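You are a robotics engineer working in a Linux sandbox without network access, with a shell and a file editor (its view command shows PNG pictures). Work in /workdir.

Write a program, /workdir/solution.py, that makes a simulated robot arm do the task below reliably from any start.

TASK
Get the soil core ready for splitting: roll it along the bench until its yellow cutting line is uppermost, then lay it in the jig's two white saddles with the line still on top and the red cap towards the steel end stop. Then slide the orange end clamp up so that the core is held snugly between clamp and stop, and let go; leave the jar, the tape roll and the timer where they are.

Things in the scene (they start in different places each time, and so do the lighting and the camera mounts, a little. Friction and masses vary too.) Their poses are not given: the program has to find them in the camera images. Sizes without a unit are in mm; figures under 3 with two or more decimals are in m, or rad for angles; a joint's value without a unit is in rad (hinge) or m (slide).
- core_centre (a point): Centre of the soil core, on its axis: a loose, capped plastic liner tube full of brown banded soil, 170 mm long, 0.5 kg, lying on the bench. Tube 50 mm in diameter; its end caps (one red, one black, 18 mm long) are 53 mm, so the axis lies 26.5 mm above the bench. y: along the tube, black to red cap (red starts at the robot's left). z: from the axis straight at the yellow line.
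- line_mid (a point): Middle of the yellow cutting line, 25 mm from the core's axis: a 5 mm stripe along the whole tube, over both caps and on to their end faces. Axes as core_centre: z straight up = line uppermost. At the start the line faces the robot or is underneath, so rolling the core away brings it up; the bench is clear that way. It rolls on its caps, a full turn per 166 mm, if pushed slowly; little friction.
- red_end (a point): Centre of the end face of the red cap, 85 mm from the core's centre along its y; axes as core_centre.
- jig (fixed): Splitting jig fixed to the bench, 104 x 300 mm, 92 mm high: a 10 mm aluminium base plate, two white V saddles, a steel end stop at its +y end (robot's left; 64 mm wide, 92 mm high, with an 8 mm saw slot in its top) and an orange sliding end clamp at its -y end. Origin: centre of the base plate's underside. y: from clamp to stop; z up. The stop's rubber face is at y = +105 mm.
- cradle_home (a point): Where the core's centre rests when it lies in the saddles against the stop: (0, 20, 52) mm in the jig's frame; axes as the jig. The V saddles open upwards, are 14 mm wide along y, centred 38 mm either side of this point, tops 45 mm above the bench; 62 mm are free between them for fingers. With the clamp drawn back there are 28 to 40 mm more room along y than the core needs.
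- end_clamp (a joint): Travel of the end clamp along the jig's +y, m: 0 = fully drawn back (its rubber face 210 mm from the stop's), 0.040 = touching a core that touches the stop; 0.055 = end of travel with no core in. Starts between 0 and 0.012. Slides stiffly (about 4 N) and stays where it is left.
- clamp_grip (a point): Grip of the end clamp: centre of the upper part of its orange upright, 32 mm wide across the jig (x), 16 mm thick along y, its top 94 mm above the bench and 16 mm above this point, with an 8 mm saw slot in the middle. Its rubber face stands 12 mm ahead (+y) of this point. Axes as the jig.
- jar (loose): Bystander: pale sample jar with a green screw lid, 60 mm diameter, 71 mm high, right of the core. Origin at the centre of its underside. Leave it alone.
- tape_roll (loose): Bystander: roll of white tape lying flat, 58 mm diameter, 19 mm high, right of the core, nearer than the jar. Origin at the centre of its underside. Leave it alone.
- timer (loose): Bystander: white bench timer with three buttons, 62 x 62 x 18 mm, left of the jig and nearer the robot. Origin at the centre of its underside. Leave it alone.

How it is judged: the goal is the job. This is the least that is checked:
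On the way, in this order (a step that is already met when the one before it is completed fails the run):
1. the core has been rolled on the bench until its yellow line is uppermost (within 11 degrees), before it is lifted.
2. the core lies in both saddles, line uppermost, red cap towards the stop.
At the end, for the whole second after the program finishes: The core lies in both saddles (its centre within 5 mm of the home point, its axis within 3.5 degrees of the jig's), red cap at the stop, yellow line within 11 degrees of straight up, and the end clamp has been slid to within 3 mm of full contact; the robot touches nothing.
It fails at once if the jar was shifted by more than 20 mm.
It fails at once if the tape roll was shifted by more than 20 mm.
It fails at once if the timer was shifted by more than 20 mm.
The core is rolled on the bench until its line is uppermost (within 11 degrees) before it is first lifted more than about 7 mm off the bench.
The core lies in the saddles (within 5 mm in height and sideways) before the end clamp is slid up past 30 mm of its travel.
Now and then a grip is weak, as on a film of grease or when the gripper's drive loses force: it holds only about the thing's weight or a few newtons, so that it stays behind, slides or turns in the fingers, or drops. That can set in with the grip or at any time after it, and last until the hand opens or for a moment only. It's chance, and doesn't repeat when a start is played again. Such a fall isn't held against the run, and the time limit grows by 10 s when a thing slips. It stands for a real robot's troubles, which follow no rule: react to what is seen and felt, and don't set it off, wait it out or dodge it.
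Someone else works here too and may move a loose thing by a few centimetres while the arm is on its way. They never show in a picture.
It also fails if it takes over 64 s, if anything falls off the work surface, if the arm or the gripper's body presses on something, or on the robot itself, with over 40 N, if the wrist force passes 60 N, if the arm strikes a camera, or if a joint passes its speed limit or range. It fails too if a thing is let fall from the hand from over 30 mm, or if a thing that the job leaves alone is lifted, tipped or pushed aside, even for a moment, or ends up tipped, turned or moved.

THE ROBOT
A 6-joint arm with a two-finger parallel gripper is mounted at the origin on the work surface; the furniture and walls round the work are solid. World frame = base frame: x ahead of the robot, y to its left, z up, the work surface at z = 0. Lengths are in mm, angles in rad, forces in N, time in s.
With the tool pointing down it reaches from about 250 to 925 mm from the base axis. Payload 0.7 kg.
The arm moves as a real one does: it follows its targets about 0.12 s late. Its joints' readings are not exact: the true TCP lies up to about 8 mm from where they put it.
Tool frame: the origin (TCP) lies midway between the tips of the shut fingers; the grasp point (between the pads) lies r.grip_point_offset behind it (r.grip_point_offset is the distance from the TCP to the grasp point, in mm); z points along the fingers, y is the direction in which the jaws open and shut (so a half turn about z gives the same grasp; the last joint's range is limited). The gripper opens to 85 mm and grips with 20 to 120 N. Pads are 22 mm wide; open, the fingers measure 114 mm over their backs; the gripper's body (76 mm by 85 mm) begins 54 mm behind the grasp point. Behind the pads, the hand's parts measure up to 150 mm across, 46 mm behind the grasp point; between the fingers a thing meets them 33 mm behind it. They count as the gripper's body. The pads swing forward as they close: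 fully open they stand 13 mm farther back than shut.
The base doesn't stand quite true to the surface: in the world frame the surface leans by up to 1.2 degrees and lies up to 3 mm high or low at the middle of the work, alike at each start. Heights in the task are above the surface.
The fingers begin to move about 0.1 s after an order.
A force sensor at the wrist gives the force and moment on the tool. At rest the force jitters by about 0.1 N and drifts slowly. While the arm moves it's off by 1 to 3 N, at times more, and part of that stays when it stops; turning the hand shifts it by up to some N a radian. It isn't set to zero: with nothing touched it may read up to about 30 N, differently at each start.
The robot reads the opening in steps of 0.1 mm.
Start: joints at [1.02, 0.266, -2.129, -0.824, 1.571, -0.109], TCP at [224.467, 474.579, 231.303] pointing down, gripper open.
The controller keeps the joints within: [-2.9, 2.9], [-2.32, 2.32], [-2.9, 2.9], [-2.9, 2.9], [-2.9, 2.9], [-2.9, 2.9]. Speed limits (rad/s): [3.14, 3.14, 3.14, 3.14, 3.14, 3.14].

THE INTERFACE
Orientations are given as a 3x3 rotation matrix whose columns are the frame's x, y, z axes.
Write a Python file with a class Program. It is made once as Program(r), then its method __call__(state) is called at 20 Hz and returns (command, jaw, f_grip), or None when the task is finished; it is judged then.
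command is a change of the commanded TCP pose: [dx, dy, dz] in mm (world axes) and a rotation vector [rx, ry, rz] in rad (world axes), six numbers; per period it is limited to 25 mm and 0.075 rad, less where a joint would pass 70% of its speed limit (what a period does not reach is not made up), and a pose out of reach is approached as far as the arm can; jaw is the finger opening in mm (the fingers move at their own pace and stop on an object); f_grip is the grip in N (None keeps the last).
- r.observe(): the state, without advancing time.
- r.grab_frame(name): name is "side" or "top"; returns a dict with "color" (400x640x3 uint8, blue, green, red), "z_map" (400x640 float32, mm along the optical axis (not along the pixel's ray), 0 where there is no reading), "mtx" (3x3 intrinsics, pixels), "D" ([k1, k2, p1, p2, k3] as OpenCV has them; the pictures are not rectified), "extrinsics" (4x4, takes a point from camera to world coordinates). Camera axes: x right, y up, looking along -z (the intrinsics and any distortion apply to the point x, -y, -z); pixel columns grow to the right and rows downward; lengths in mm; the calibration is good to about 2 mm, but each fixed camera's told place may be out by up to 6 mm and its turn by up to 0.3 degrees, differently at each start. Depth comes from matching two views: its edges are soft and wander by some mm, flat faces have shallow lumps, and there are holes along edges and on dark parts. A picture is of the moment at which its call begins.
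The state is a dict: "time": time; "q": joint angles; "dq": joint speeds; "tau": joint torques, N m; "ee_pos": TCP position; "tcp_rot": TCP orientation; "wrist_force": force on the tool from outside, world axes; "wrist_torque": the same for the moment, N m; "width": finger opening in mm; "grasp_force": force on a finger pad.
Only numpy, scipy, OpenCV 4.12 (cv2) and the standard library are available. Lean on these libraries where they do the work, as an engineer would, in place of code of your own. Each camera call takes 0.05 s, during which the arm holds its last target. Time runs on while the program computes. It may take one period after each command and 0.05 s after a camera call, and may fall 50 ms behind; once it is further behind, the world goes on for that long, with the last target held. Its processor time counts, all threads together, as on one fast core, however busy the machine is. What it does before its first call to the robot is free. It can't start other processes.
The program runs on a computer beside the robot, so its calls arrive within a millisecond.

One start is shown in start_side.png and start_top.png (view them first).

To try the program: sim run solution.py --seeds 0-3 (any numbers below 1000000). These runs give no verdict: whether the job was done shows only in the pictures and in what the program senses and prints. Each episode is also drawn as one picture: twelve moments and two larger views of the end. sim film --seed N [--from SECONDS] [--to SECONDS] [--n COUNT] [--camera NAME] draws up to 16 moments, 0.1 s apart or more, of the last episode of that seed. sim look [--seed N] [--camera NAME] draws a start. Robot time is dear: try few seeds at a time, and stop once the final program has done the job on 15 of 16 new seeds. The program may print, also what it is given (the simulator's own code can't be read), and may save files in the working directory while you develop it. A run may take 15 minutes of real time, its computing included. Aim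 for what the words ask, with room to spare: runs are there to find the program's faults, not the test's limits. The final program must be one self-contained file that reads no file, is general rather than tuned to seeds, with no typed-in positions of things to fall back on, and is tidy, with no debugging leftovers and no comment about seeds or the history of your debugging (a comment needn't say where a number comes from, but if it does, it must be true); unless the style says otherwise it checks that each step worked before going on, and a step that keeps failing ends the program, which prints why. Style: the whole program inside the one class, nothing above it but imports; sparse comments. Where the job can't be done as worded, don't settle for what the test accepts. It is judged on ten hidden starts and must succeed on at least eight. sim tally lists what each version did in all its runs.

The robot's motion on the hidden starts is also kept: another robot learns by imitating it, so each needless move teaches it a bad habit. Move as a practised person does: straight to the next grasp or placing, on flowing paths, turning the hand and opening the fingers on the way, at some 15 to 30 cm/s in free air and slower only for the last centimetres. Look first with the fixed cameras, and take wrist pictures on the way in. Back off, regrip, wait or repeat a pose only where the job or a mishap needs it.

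View /workdir/start_side.png

View /workdir/start_top.png

```bash
cd /workdir; ls -la; sim --help; sim run --help; sim look --help; sim film --help; nproc; python3 -c "import matplotlib; print(1)"
```

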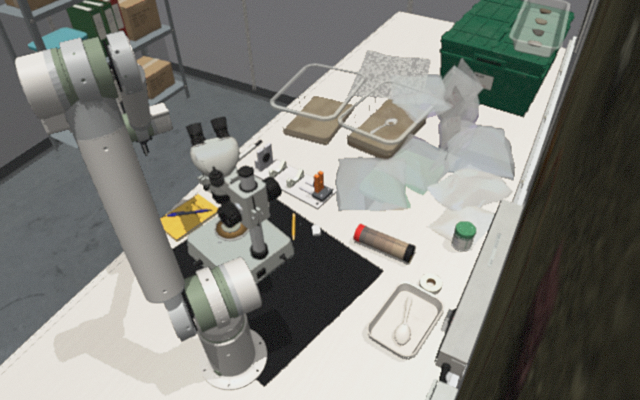

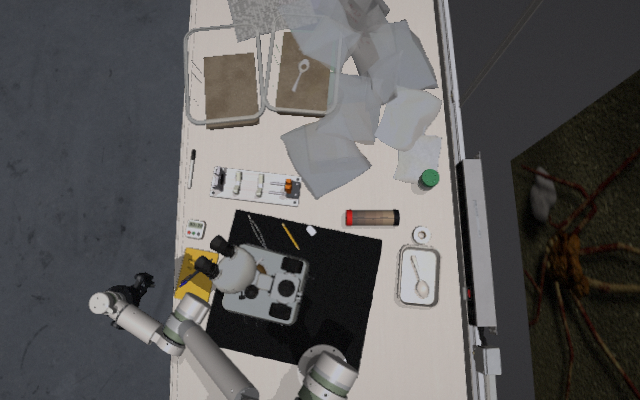

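```text
total 800
drwxr-xr-x  3 agent agent   4096 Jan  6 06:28 .
drwxr-xr-x 23 root  root    4096 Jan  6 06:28 ..
drwxr-xr-x  2 agent agent   4096 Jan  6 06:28 pics
-rw-r--r--  1 agent agent 429671 Jan  1  1970 start_side.png
-rw-r--r--  1 agent agent 373918 Jan  1  1970 start_top.png
usage: sim [-h] {run,look,film,tally} ...

positional arguments:
  {run,look,film,tally}

options:
  -h, --help            show this help message and exit
usage: sim run [-h] [--seeds SEEDS] [--film] program

positional arguments:
  program

options:
  -h, --help     show this help message and exit
  --seeds SEEDS
  --film
usage: sim look [-h] [--seed SEED] [--camera CAMERA]

options:
  -h, --help       show this help message and exit
  --seed SEED
  --camera CAMERA
usage: sim film [-h] [--seed SEED] [--from START] [--to STOP] [--n N]
                [--camera CAMERA]

options:
  -h, --help       show this help message and exit
  --seed SEED
  --from START
  --to STOP
  --n N
  --camera CAMERA
4
Traceback (most recent call last):
  File "<string>", line 1, in <module>
    import matplotlib; print(1)
    ^^^^^^^^^^^^^^^^^
ModuleNotFoundError: No module named 'matplotlib'
```

```bash
cd /workdir; mkdir -p d; cat > cap.py <<'E'
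import numpy as np, pickle, time, os
class Program:
    def __init__(s,r):
        s.r=r
        print([a for a in dir(r) if not a.startswith('_')], r.grip_point_offset)
    def __call__(s,st):
        print(st)
        fr={n:[s.r.grab_frame(n) for i in range(3)] for n in('top','side')}
        for n in fr: print(n,{k:v for k,v in fr[n][0].items() if k not in('color','z_map')})
        k=len(os.listdir('/workdir/d'))
        pickle.dump(fr,open(f'/workdir/d/f{time.time():.3f}_{os.getpid()}.pkl','wb'))
        return None
E
sim run cap.py --seeds 0; ls d pics
```

```text
seed 0: ran (1.6 s)
  peaks (forces smoothed over 0.04 s; joint_speed as a share of its limit): {'wrist_N': 0.01, 'joint_speed': 0.0}
  printed:
    ['IKError', 'grab_frame', 'grip_point_offset', 'observe'] 18.700000000000003
    {'time': 0.0, 'q': array([ 1.01990742,  0.26620088, -2.12906242, -0.82313321,  1.57080712,
           -0.10911072]), 'dq': array([ 0.00093396, -0.00060685, -0.00192413, -0.00119749, -0.00178167,
           -0.00042179]), 'tau': array([-3.42023402e-01, -2.14138849e+01,  1.14874134e+01, -2.52950108e+00,
           -1.57003629e-02,  1.79903016e-03]), 'ee_pos': array([224.30106578, 474.31969495, 230.79493343]), 'tcp_rot': array([[ 4.27547148e-01,  9.03992774e-01, -7.07342519e-04],
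           [ 9.03992080e-01, -4.27547705e-01, -1.13079586e-03],
           [-1.32465396e-03, -1.55963489e-04, -9.99999110e-01]]), 'wrist_force': array([  3.16288747,   6.01006094, -10.06244962]), 'wrist_torque': array([ 0.1374289 , -0.18074566, -0.06325484]), 'grasp_force': 0.0, 'width': 85.43599999999999}
    top {'mtx': array([[421.59474216,   0.        , 315.82820707],
           [  0.        , 421.59474216, 202.30016688],
           [  0.        ,   0.        ,   1.        ]]), 'D': array([-0.07292836,  0.        ,  0.        ,  0.        ,  0.        ]), 'extrinsics': array([[-4.69222765e-03,  9.83320438e-01, -1.81821063e-01,
             2.93790590e+02],
           [-9.99973730e-01, -5.61846810e-03, -4.57950310e-03,
             3.47935489e+01],
           [-5.52467483e-03,  1.81794799e-01,  9.83320970e-01,
             1.37086935e+03],
           [ 0.00000000e+00,  0.00000000e+00,  0.00000000e+00,
             1.00000000e+00]])}
    side {'mtx': array([[457.10131847,   0.        , 326.56806995],
           [  0.        , 457.10131847, 201.95305558],
           [  0.        ,   0.        ,   1.        ]]), 'D': array([-0.09242678,  0.        ,  0.        ,  0.        ,  0.        ]), 'extrinsics': array([[ 4.41706925e-01,  6.25208096e-01, -6.43435956e-01,
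            -3.38818430e+02],
           [-8.96589061e-01,  2.82049869e-01, -3.41432171e-01,
            -4.39805196e+02],
           [-3.19851310e-02,  7.27710594e-01,  6.85138120e-01,
             9.84375647e+02],
           [ 0.00000000e+00,  0.00000000e+00,  0.00000000e+00,
             1.00000000e+00]])}
1 run
d:
f1799216930.862_874.pkl

pics:
```

```bash
cd /workdir; sed -i '/print/d' cap.py; sed -i 's/range(3)/range(3)/' cap.py; sim run cap.py --seeds 1-11 | tail -5; cd d; i=0; ls -tr; cd ..; ls pics
```

```text
seed 10: ran (1.6 s)
  peaks (forces smoothed over 0.04 s; joint_speed as a share of its limit): {'wrist_N': 0.01, 'joint_speed': 0.0}
seed 11: ran (1.6 s)
  peaks (forces smoothed over 0.04 s; joint_speed as a share of its limit): {'wrist_N': 0.01, 'joint_speed': 0.0}
11 run
f1799216930.862_874.pkl
f1799216979.991_909.pkl
f1799216980.524_906.pkl
f1799216980.865_910.pkl
f1799216982.514_911.pkl
f1799217009.604_942.pkl
f1799217009.584_940.pkl
f1799217012.155_945.pkl
f1799217022.295_949.pkl
f1799217034.542_979.pkl
f1799217036.273_976.pkl
f1799217037.074_973.pkl
```

```bash
cd /workdir; cat > v.py <<'E'
import pickle,glob,numpy as np,cv2
F=[pickle.load(open(f,'rb')) for f in sorted(glob.glob('d/f*.pkl'))]
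def cloud(f):
    h,w=f['z_map'].shape
    uv=np.stack(np.meshgrid(np.arange(w),np.arange(h)),-1).reshape(-1,1,2).astype(np.float32)
    n=cv2.undistortPoints(uv,f['mtx'],f['D']).reshape(h,w,2)
    z=f['z_map']; P=np.stack([n[...,0]*z,-n[...,1]*z,-z],-1)
    E=f['extrinsics']; return P@E[:3,:3].T+E[:3,3]
if __name__=='__main__':
  for cam,(x0,x1,y0,y1) in dict(top=(170,470,130,280),side=(220,500,130,300)).items():
    ims=[cv2.resize(f[cam][0]['color'][y0:y1,x0:x1],None,fx=2,fy=2,interpolation=cv2.INTER_CUBIC) for f in F]
    cv2.imwrite(f'pics/{cam}.png',np.vstack([np.hstack(ims[i:i+3]) for i in range(0,12,3)]))
E
python3 v.py
```

View /workdir/pics/top.png

View /workdir/pics/side.png

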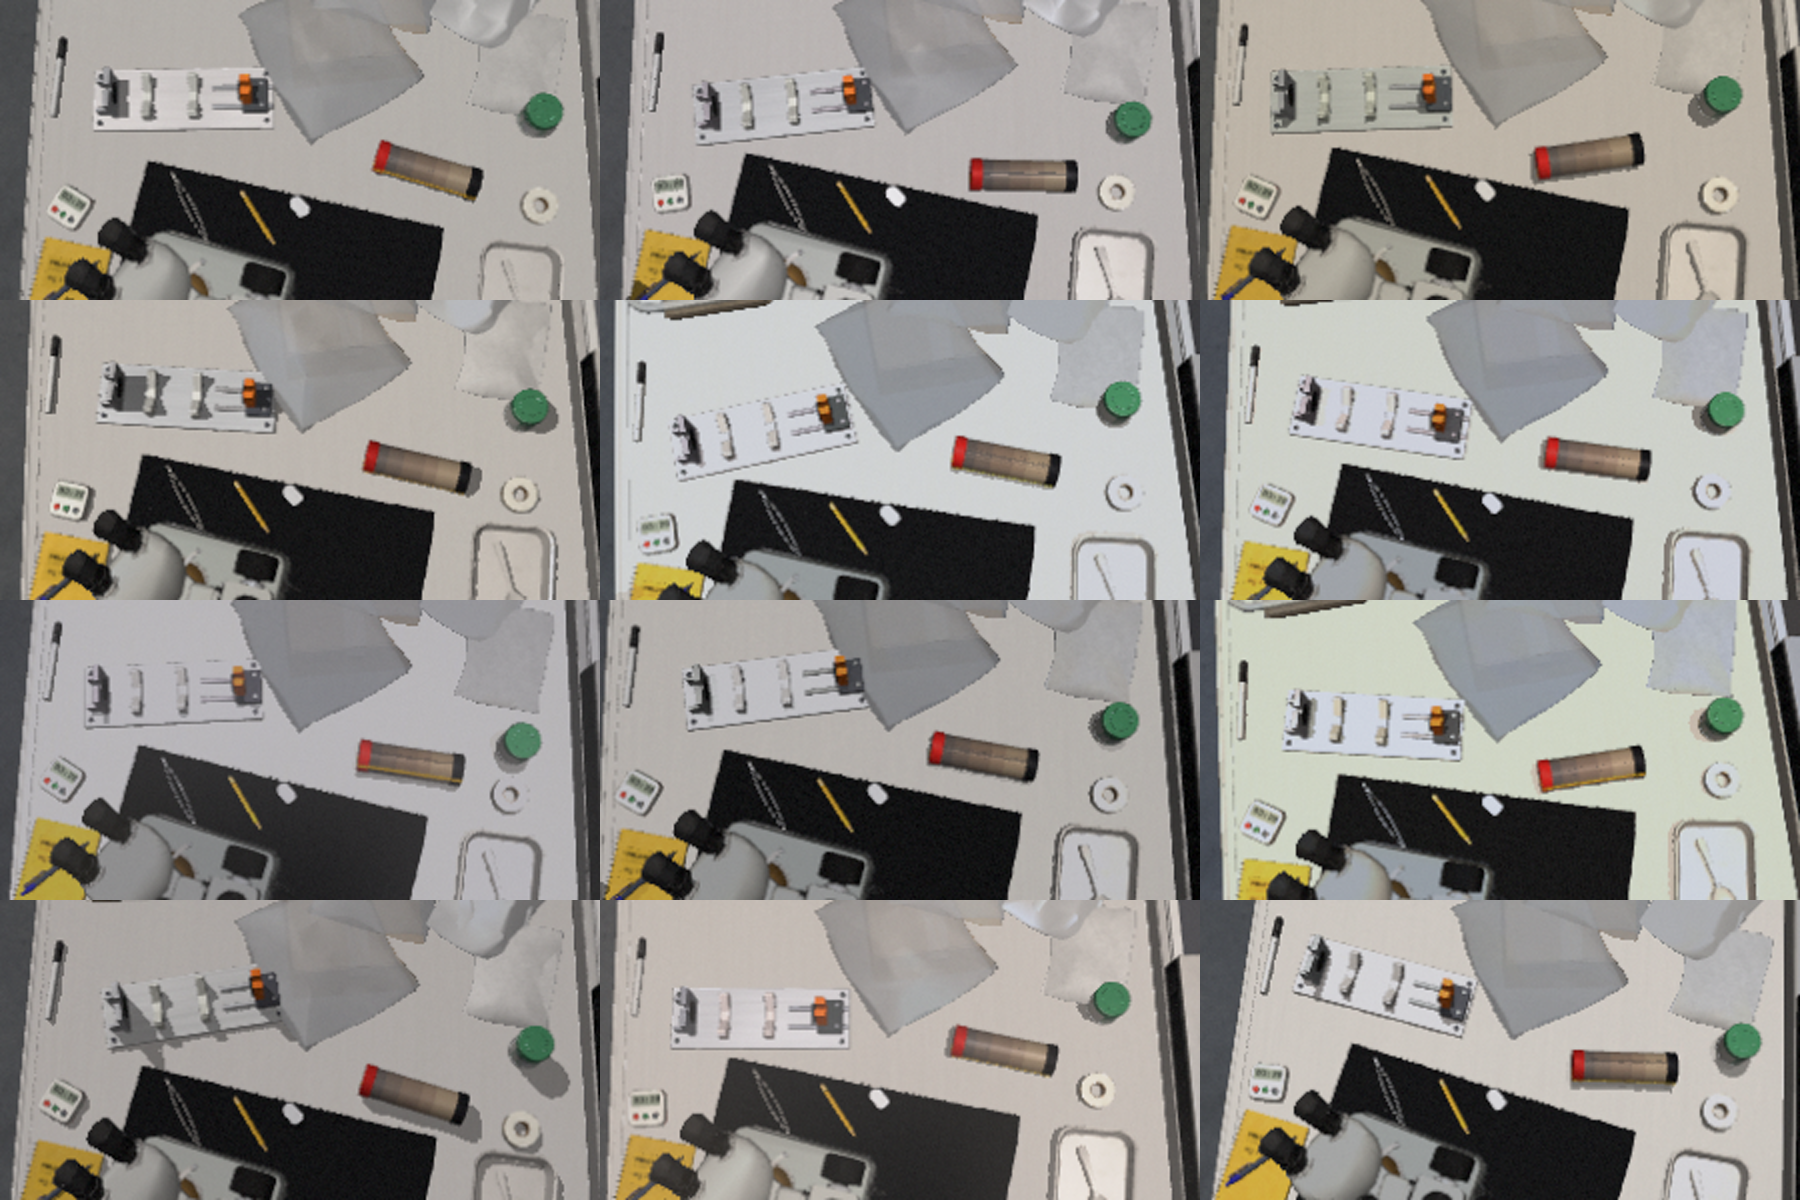

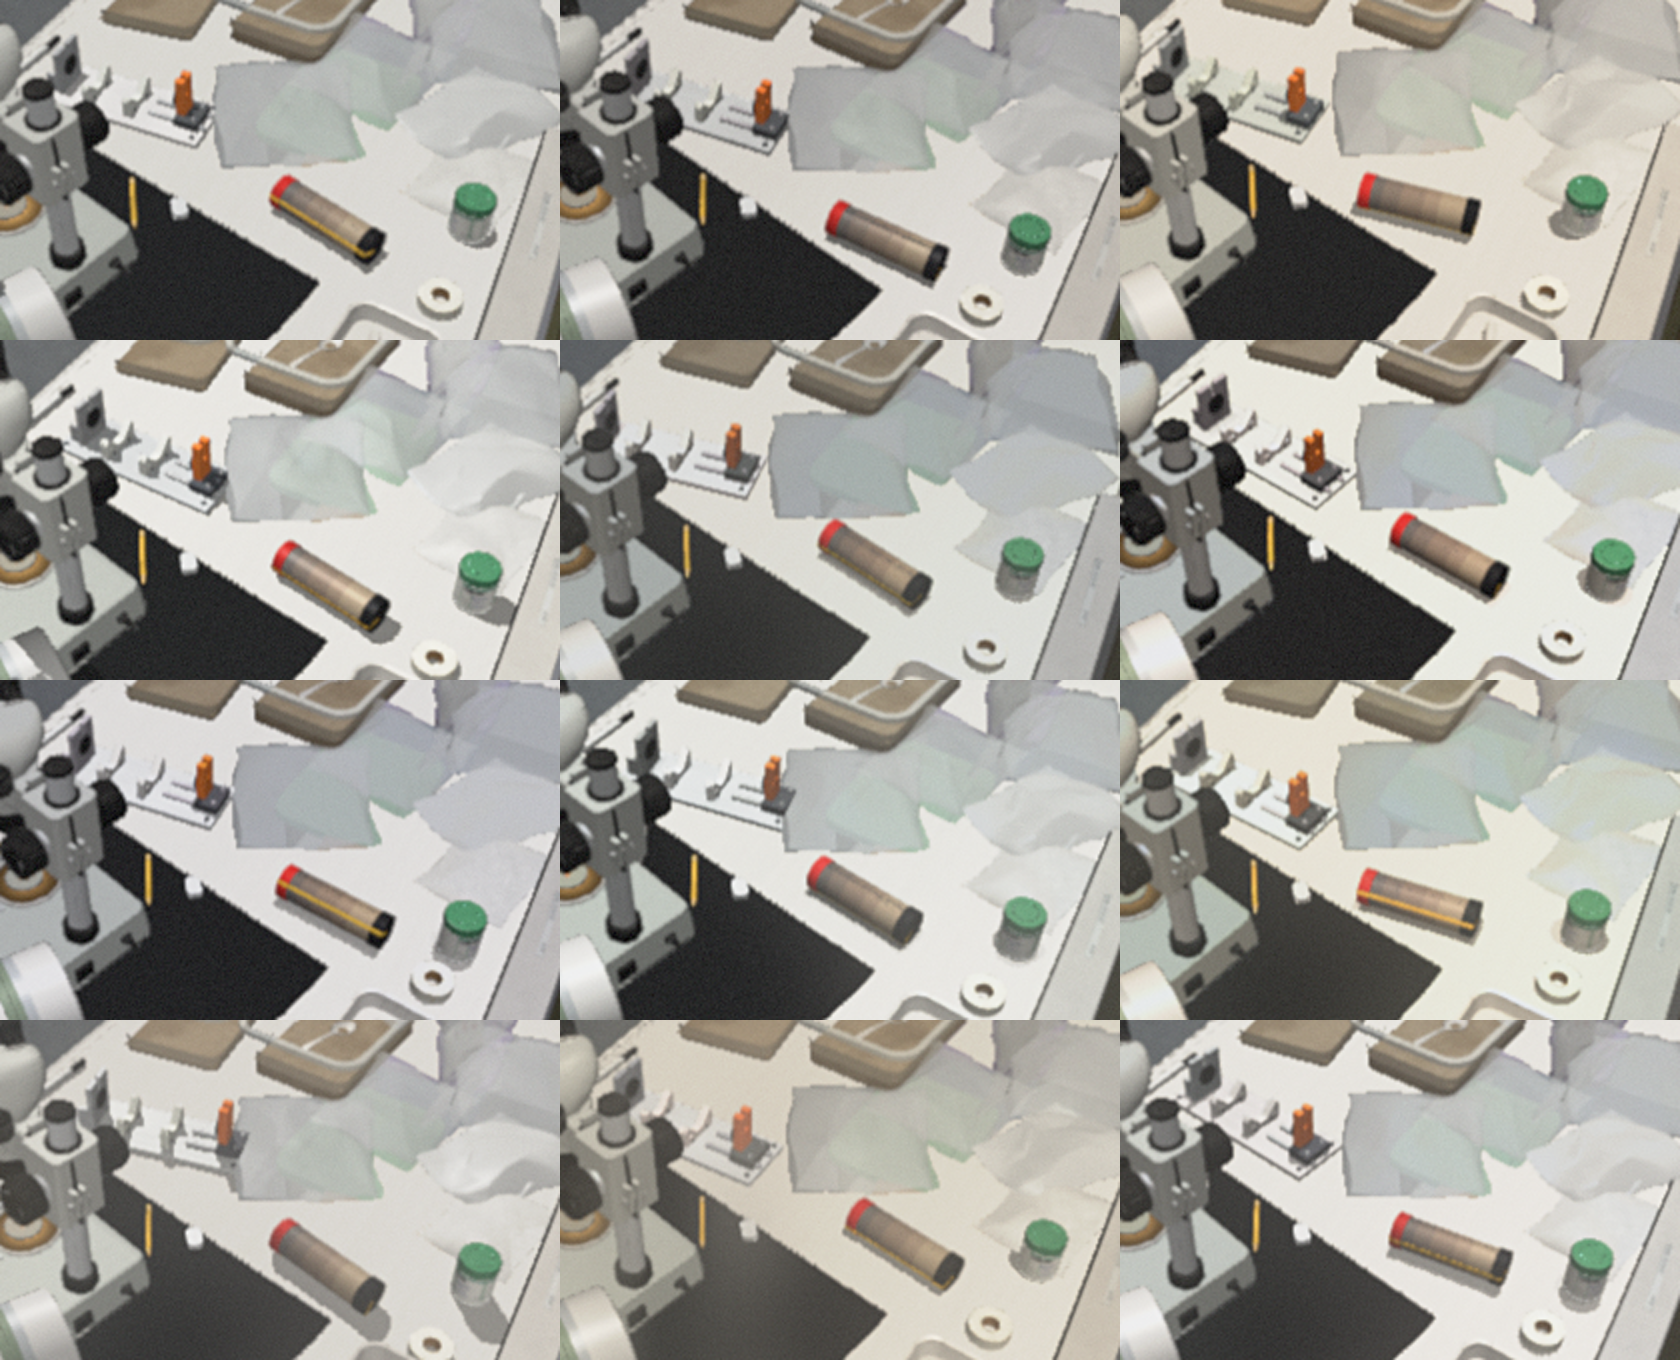

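```bash
cd /workdir; cat > v2.py <<'E'
from v import *
f=F[0]
out=[]
for cam in('top','side'):
    P=cloud(f[cam][0]); ok=f[cam][0]['z_map']>0
    H=np.full((500,600),-50.)
    p=P[ok]; i=((900-p[:,0])/2).astype(int); j=((600-p[:,1])/2).astype(int)
    m=(i>=0)&(i<500)&(j>=0)&(j<600)
    np.maximum.at(H,(i[m],j[m]),p[m,2])
    H=cv2.dilate(H,np.ones((2,2)))
    im=cv2.applyColorMap(np.clip((H+20)/420*255,0,255).astype(np.uint8),cv2.COLORMAP_TURBO)
    for x in range(0,901,100): cv2.putText(im,str(x),(0,(900-x)//2),0,.4,(255,255,255))
    for y in range(-500,601,100): cv2.putText(im,str(y),((600-y)//2,10),0,.4,(255,255,255))
    out.append(im)
    if cam=='top':
        for x in range(700,0,-25): print(x,' '.join('%4d'%H[(900-x)//2-6:(900-x)//2+6,(600-y)//2-6:(600-y)//2+6].max() for y in range(500,-400,-25)))
cv2.imwrite('pics/h.png',np.hstack(out))
P=cloud(f['top'][0])[130:280,170:470]
a=cv2.applyColorMap(np.clip((P[...,2]+15)/120*255,0,255).astype(np.uint8),cv2.COLORMAP_TURBO); a[f['top'][0]['z_map'][130:280,170:470]==0]=0
cv2.imwrite('pics/z.png',cv2.resize(np.vstack([a,f['top'][0]['color'][130:280,170:470]]),None,fx=5,fy=5,interpolation=cv2.INTER_NEAREST))
a,b=f['top'][0],f['top'][1]
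print(np.std(a['color'].astype(float)-b['color']), np.std((a['z_map']-b['z_map'])[150:250,300:400][(a['z_map']*b['z_map'])[150:250,300:400]>0]))
for f in F: print(f['top'][0]['extrinsics'][:3,3].round(),f['side'][0]['extrinsics'][:3,3].round(),f['top'][0]['mtx'][0,0],f['top'][0]['D'][0])
E
python3 v2.py
```

View /workdir/pics/h.png

View /workdir/pics/z.png

```text
700  -50   13   14   20   13   12   16   13   14   15   17   16    6    8    7    9   22   36   53   61   59   66   64   54   48   41   30   10    8   11    7   15   26   27   23   24
675  -50   12   16   18   12   22   30   40   20   31   19   18   22   17   19   38   26   29   51   57   59   52   49   49   47   43   35   21    8   12    7   18   27   26   25   19
650  -50    2   17   17   11   26   80   88   28   47   22   28   41   25   20   86   70   30   40   50   57   55   46   37   33   34   30   19    7    5   16   29   35   36   29   22
625  -50    8   19   20   14   18   80   88   21   33   21   25   38   27   19   92   79   31   38   50   58   58   35   31   25   24   20   10    7   11   13   30   36   35   54   59
600  -50   10   16   19   14   22   68   87   21   37   20   31   50   28   22   55   46   35   32   41   39   34   25   19   13   12    9   11    8    9   10   16   30   65   79   75
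575  -50    9   12   12   17   18   25   52   25   37   21   23   26   23   18   22   20   18   15   30   36   27   19   16   11   13    7   11   10   12   12    8    6   65   84   77
550  -50    9   15   14   17   16   12   13   13   12   14   13   15   16   15    8    9   11   11   15   27   10   12   13   47   47   27    9   12    9    9   15   13   13   66   30
525  -50    9   16   15   14   14   13   17   15   15   16   16   16   16   13   10   11   12   14   11   15   16   12   13   61   60   57   50   36   33   11   15   14   11    8    9
500  -40   13   16   22   16   18   17   14   14   13   14   15   17   19   16   17   21   18   18   14   16   15   12   10   54   61   60   62   61   59   55   31    9   10   12    6
475  -50   15   17   25   31   31   18   14   10   11   13   17   17   19   16   17   26   20   15   17   15   12   12   10   13   47   54   60   61   63   60   36   10   17   19   18
450  -18   15   16   29   35   34   24   19   16   17   17   17   20   23   19   17   17   13   21   25   20   10   13   13   13   13    8   10   23   48   52   15    6   29   28   21
425  -32   18   18   28   32   33   24   92  141   19   20   19   23   22   19   16   19   16   16   25   19   14   14   15   17   15   11    9   10   11    7    7   11   28   26   22
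400  -50   14   19   25   27   27   58  -50  179  324  345  101   72   29   23   18   18   22   18   16   16   20   17   13   21   16   15   15   10   15   11   10   18   16   24   27
375  -50   16   26   29   34   46   61   62  -50  356  384  384  341   75   73   70   36   21   20   22   19   16   16   14   19   15   15   19   17   15   11   21   25   30   30   33
350  -37   17   32   32   42   67   70   70  316  344  385  384  355  351   78  113  257   60  141   31   20   20   14   17   15   19   19   21   20   19   18   23   25   25   17   30
325  -50   14   30   39   63  -50  -50  -50  375  385  367  354  355  353   80  116  289  293  285   39   15   19   16   16   14   19   18   18   18   20   15   23   29   25   12   27
300  -50  259  350  348   59   55   64  -50  373  387  369  354  357  349  298  307  314  312  280   39   17   18   17   15   18   17   18   21   17   15   29   20   23   20   15   33
275  396  412  410  353   34   38   64  -50  -50  343  356  352  348  330  315  319  367  364  213   28   24   24   17   18   20   21   21   21   21   18   30   21   22   24   17   32
250  486  498  498   62   61   32   33   58  483  483  339  341  328  338  316  317  367  363  149   20   22   20   23   16   18   21   22   18   19   21   24   20   26   23   22   30
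225  491  500  500  479  471   75  153  457  486  484  488  133  242  287  117  296  311  310   34   23   20   17   21   16   24   24   22   17   17   20   24   21   25   25   25   34
200  478  478  494  483  481  480  440  487  499  502  488   81   83   86  112  294  294  280   35   22   23   19   19   21   22   20   16   17   22   20   28   32   26   30   25   29
175  375  396  467  478  483  482  477  487  509  537  546  547   79   83  125  277  287  270   24   22   22   20   23   21   26   22   20   15   20   20   16   24   24   30   28   22
150  310  328  324  432  470  478  484  485  508  540  574  593  598   50   69   54  119   87   23   18   21   25   22   22   21   21   21   19   14   18   22   20   15   14   14   18
125  241  -50  -50  -50  -50  432  469  482  466  509  574  599  633  647  645   21   35   23   22   20   21   22   20   22   19   20   19   19   18   20   21   21   14   14   12   19
100  -50  -50  -50  -50  -50  -50   47   68  220  295  540  587  634  658  664  659   26   26   23   22  297  299   20   26   21   22   22   20   19   18   24   22   21   20   17   20
75  -50  -50  -50  169  -50  -50  -50   67  104   25   24   24   21  519   21   26   24   23   23  292  312  313  311   24   24   24   19   18   17   18   22   20   19   21   18   16
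50  -50   60  134   44   62  -50  -50  -50   54   39   22  209  362  422   25   20   20   23  290  301  314  315  313  301   25   22   19   19   21   15   19   20   16   18   18   17
25  -19   34   64   34   50  -50  -50  -50   39   45  136  184  253   23   21   22   23   25  306  316  316  315  313  291   67   21   23   23   18   17   23   20   20   18   21   21
1.803052244251683 4.816155
[ 294.   35. 1371.] [-339. -440.  984.] 421.59474215977326 -0.07292836490230842
[ 295.   16. 1390.] [-339. -442.  999.] 421.59474215977326 -0.07292836490230842
[ 293.   24. 1366.] [-321. -435. 1007.] 421.59474215977326 -0.07292836490230842
[ 280.   16. 1395.] [-316. -440. 1002.] 421.59474215977326 -0.07292836490230842
[ 296.   22. 1363.] [-332. -434. 1008.] 421.59474215977326 -0.07292836490230842
[ 271.   22. 1393.] [-310. -445.  993.] 421.59474215977326 -0.07292836490230842
[ 278.    4. 1394.] [-336. -445. 1009.] 421.59474215977326 -0.07292836490230842
[ 295.   33. 1363.] [-337. -459.  978.] 421.59474215977326 -0.07292836490230842
[ 269.   29. 1385.] [-310. -432. 1001.] 421.59474215977326 -0.07292836490230842
[ 271.   21. 1365.] [-333. -443.  989.] 421.59474215977326 -0.07292836490230842
[ 283.   19. 1397.] [-324. -420.  984.] 421.59474215977326 -0.07292836490230842
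[ 268.   18. 1391.] [-320. -460.  991.] 421.59474215977326 -0.07292836490230842
```

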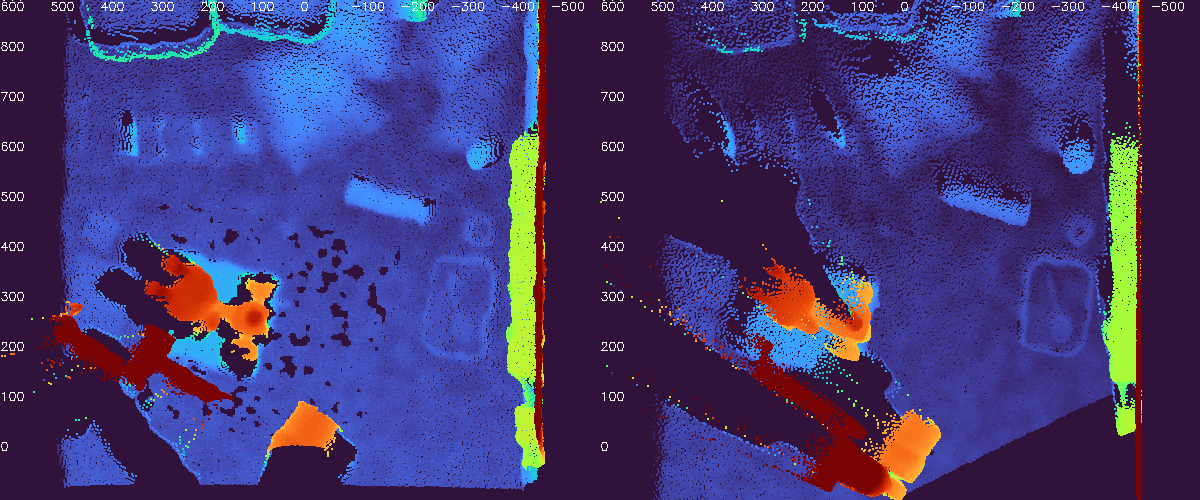

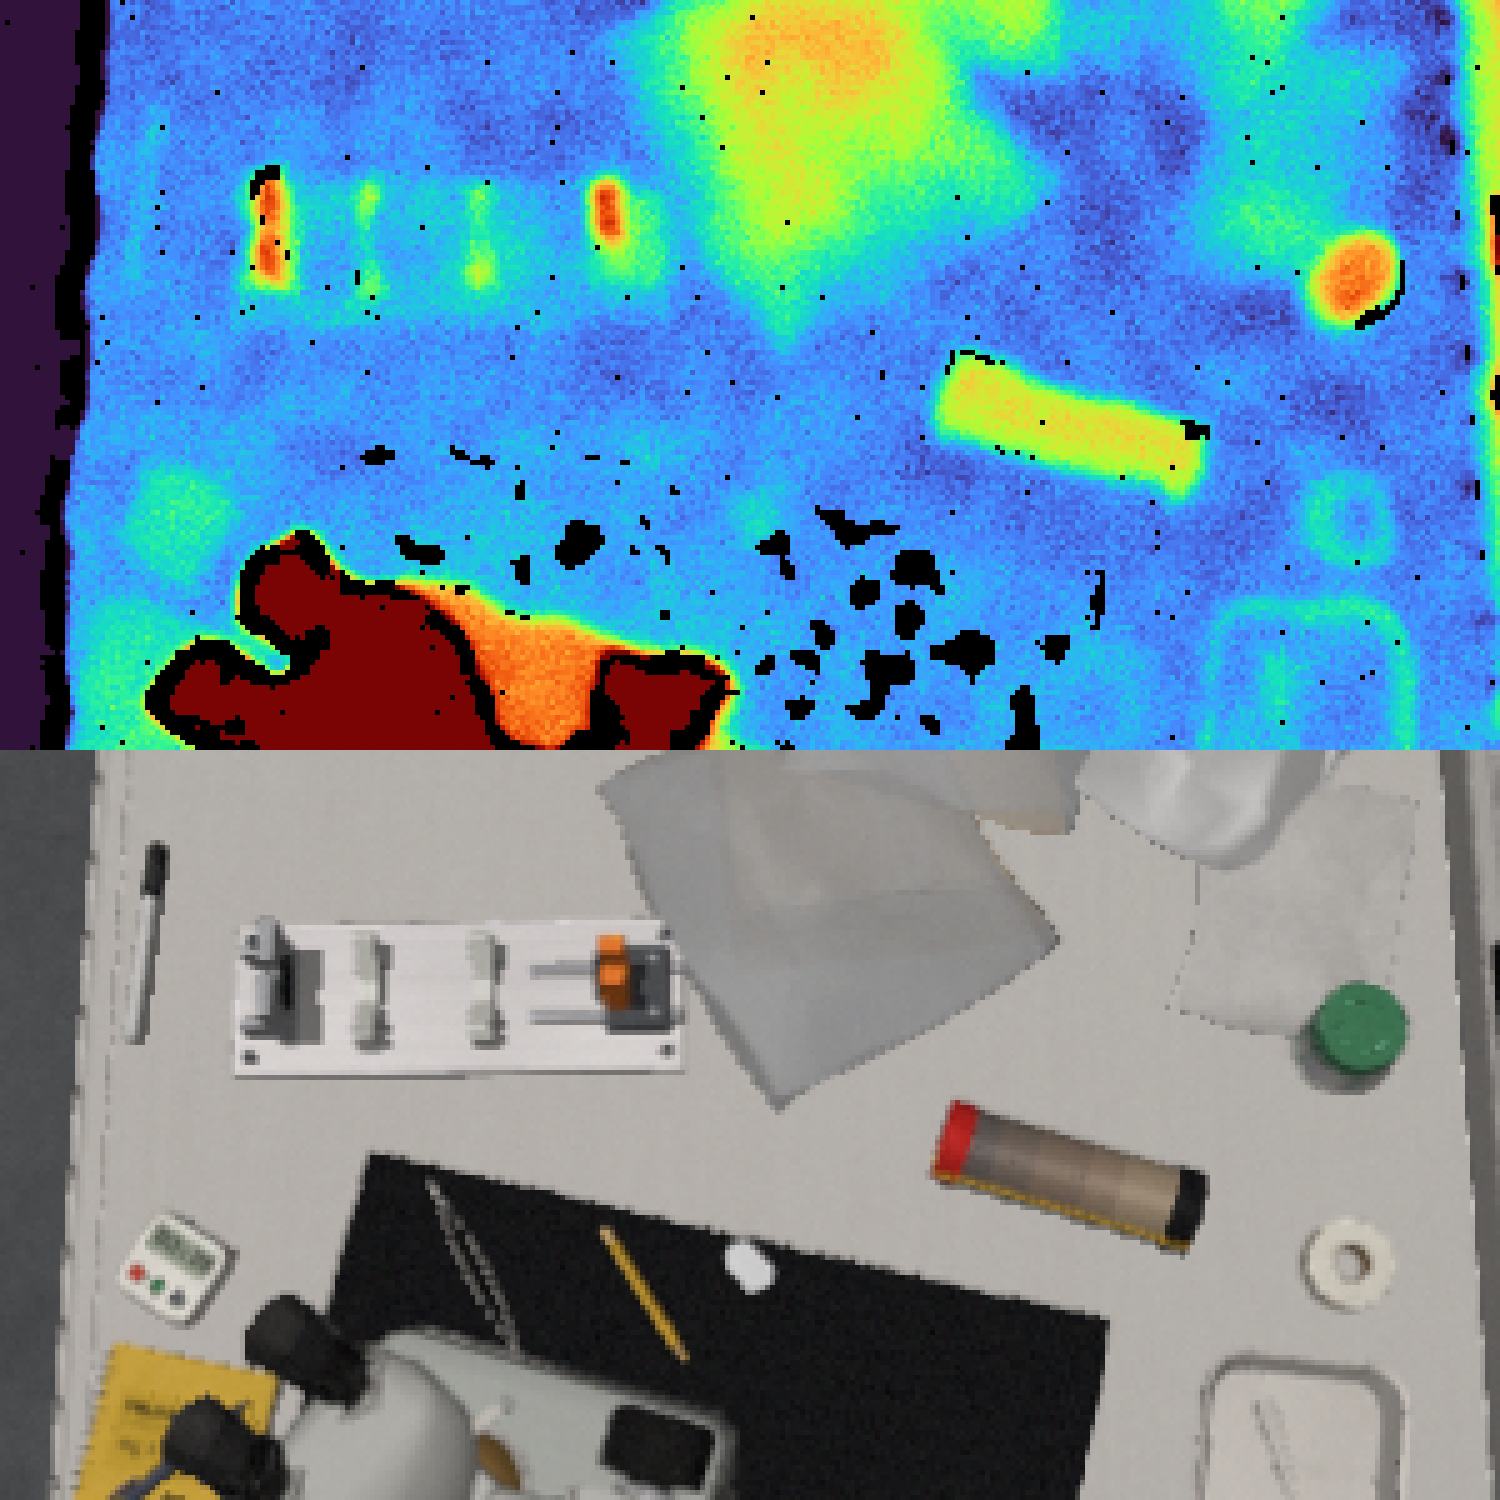

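```bash
cd /workdir; cat > v3.py <<'E'
from v import *
from scipy.optimize import least_squares
for f in F:
    s=''
    for cam in('top','side'):
        P=cloud(f[cam][0]); p=P[f[cam][0]['z_map']>0]
        p=p[(p[:,0]>250)&(p[:,0]<760)&(p[:,1]>-360)&(p[:,1]<460)&(abs(p[:,2])<30)][::5]
        A=np.c_[np.ones(len(p)),p[:,0]-550,p[:,1]]
        c=least_squares(lambda c:A@c-p[:,2],[0,0,0],loss='cauchy',f_scale=3).x
        s+=f'{cam} {c[0]:.1f} {np.degrees(c[1]):.2f} {np.degrees(c[2]):.2f}   '
    print(s)
def proj(f,P):
    E=f['extrinsics']; c=(P-E[:3,3])@E[:3,:3]; n=np.stack([c[...,0],-c[...,1]],-1)/-c[...,2:]
    n=n*(1+f['D'][0]*(n**2).sum(-1,keepdims=True)); return n*f['mtx'][0,0]+f['mtx'][:2,2]
ims=[]
for k in (0,2,4,6,8,9):
    row=[]
    for cam,w,h in(('top',130,60),('side',100,60)):
        f=F[k][cam][0]; u,v=proj(f,np.array([630,240,40.])).astype(int)
        im=np.mean([g['color'] for g in F[k][cam]],0).astype(np.uint8)
        row.append(cv2.resize(im[v-h//2:v+h//2,u-w//2:u+w//2],None,fx=6,fy=6,interpolation=cv2.INTER_CUBIC))
    ims.append(np.hstack(row))
cv2.imwrite('pics/z.png',np.vstack(ims))
E
python3 v3.py
```

View /workdir/pics/z.png

```text
top 7.5 -1.30 0.48   side -3.2 -1.00 1.13   
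top 8.6 -1.30 0.23   side 4.0 -0.97 0.46   
top -0.3 -1.33 0.70   side 5.6 -1.20 0.96   
top 7.8 -1.11 0.53   side 9.4 -0.96 0.97   
top -0.7 -1.24 0.52   side 1.2 -1.37 0.98   
top -0.5 -1.34 0.44   side 7.9 -0.78 0.96   
top 13.4 -1.02 0.19   side 6.3 -0.52 0.95   
top 6.0 -1.10 0.53   side 4.9 -1.04 0.90   
top 7.6 -1.16 0.36   side 8.0 -1.22 0.69   
top 1.2 -1.38 0.45   side 5.4 -0.84 0.94   
top 1.1 -1.05 0.73   side 8.4 -1.24 0.93   
top 5.8 -0.98 0.31   side -3.4 -0.91 1.08
```

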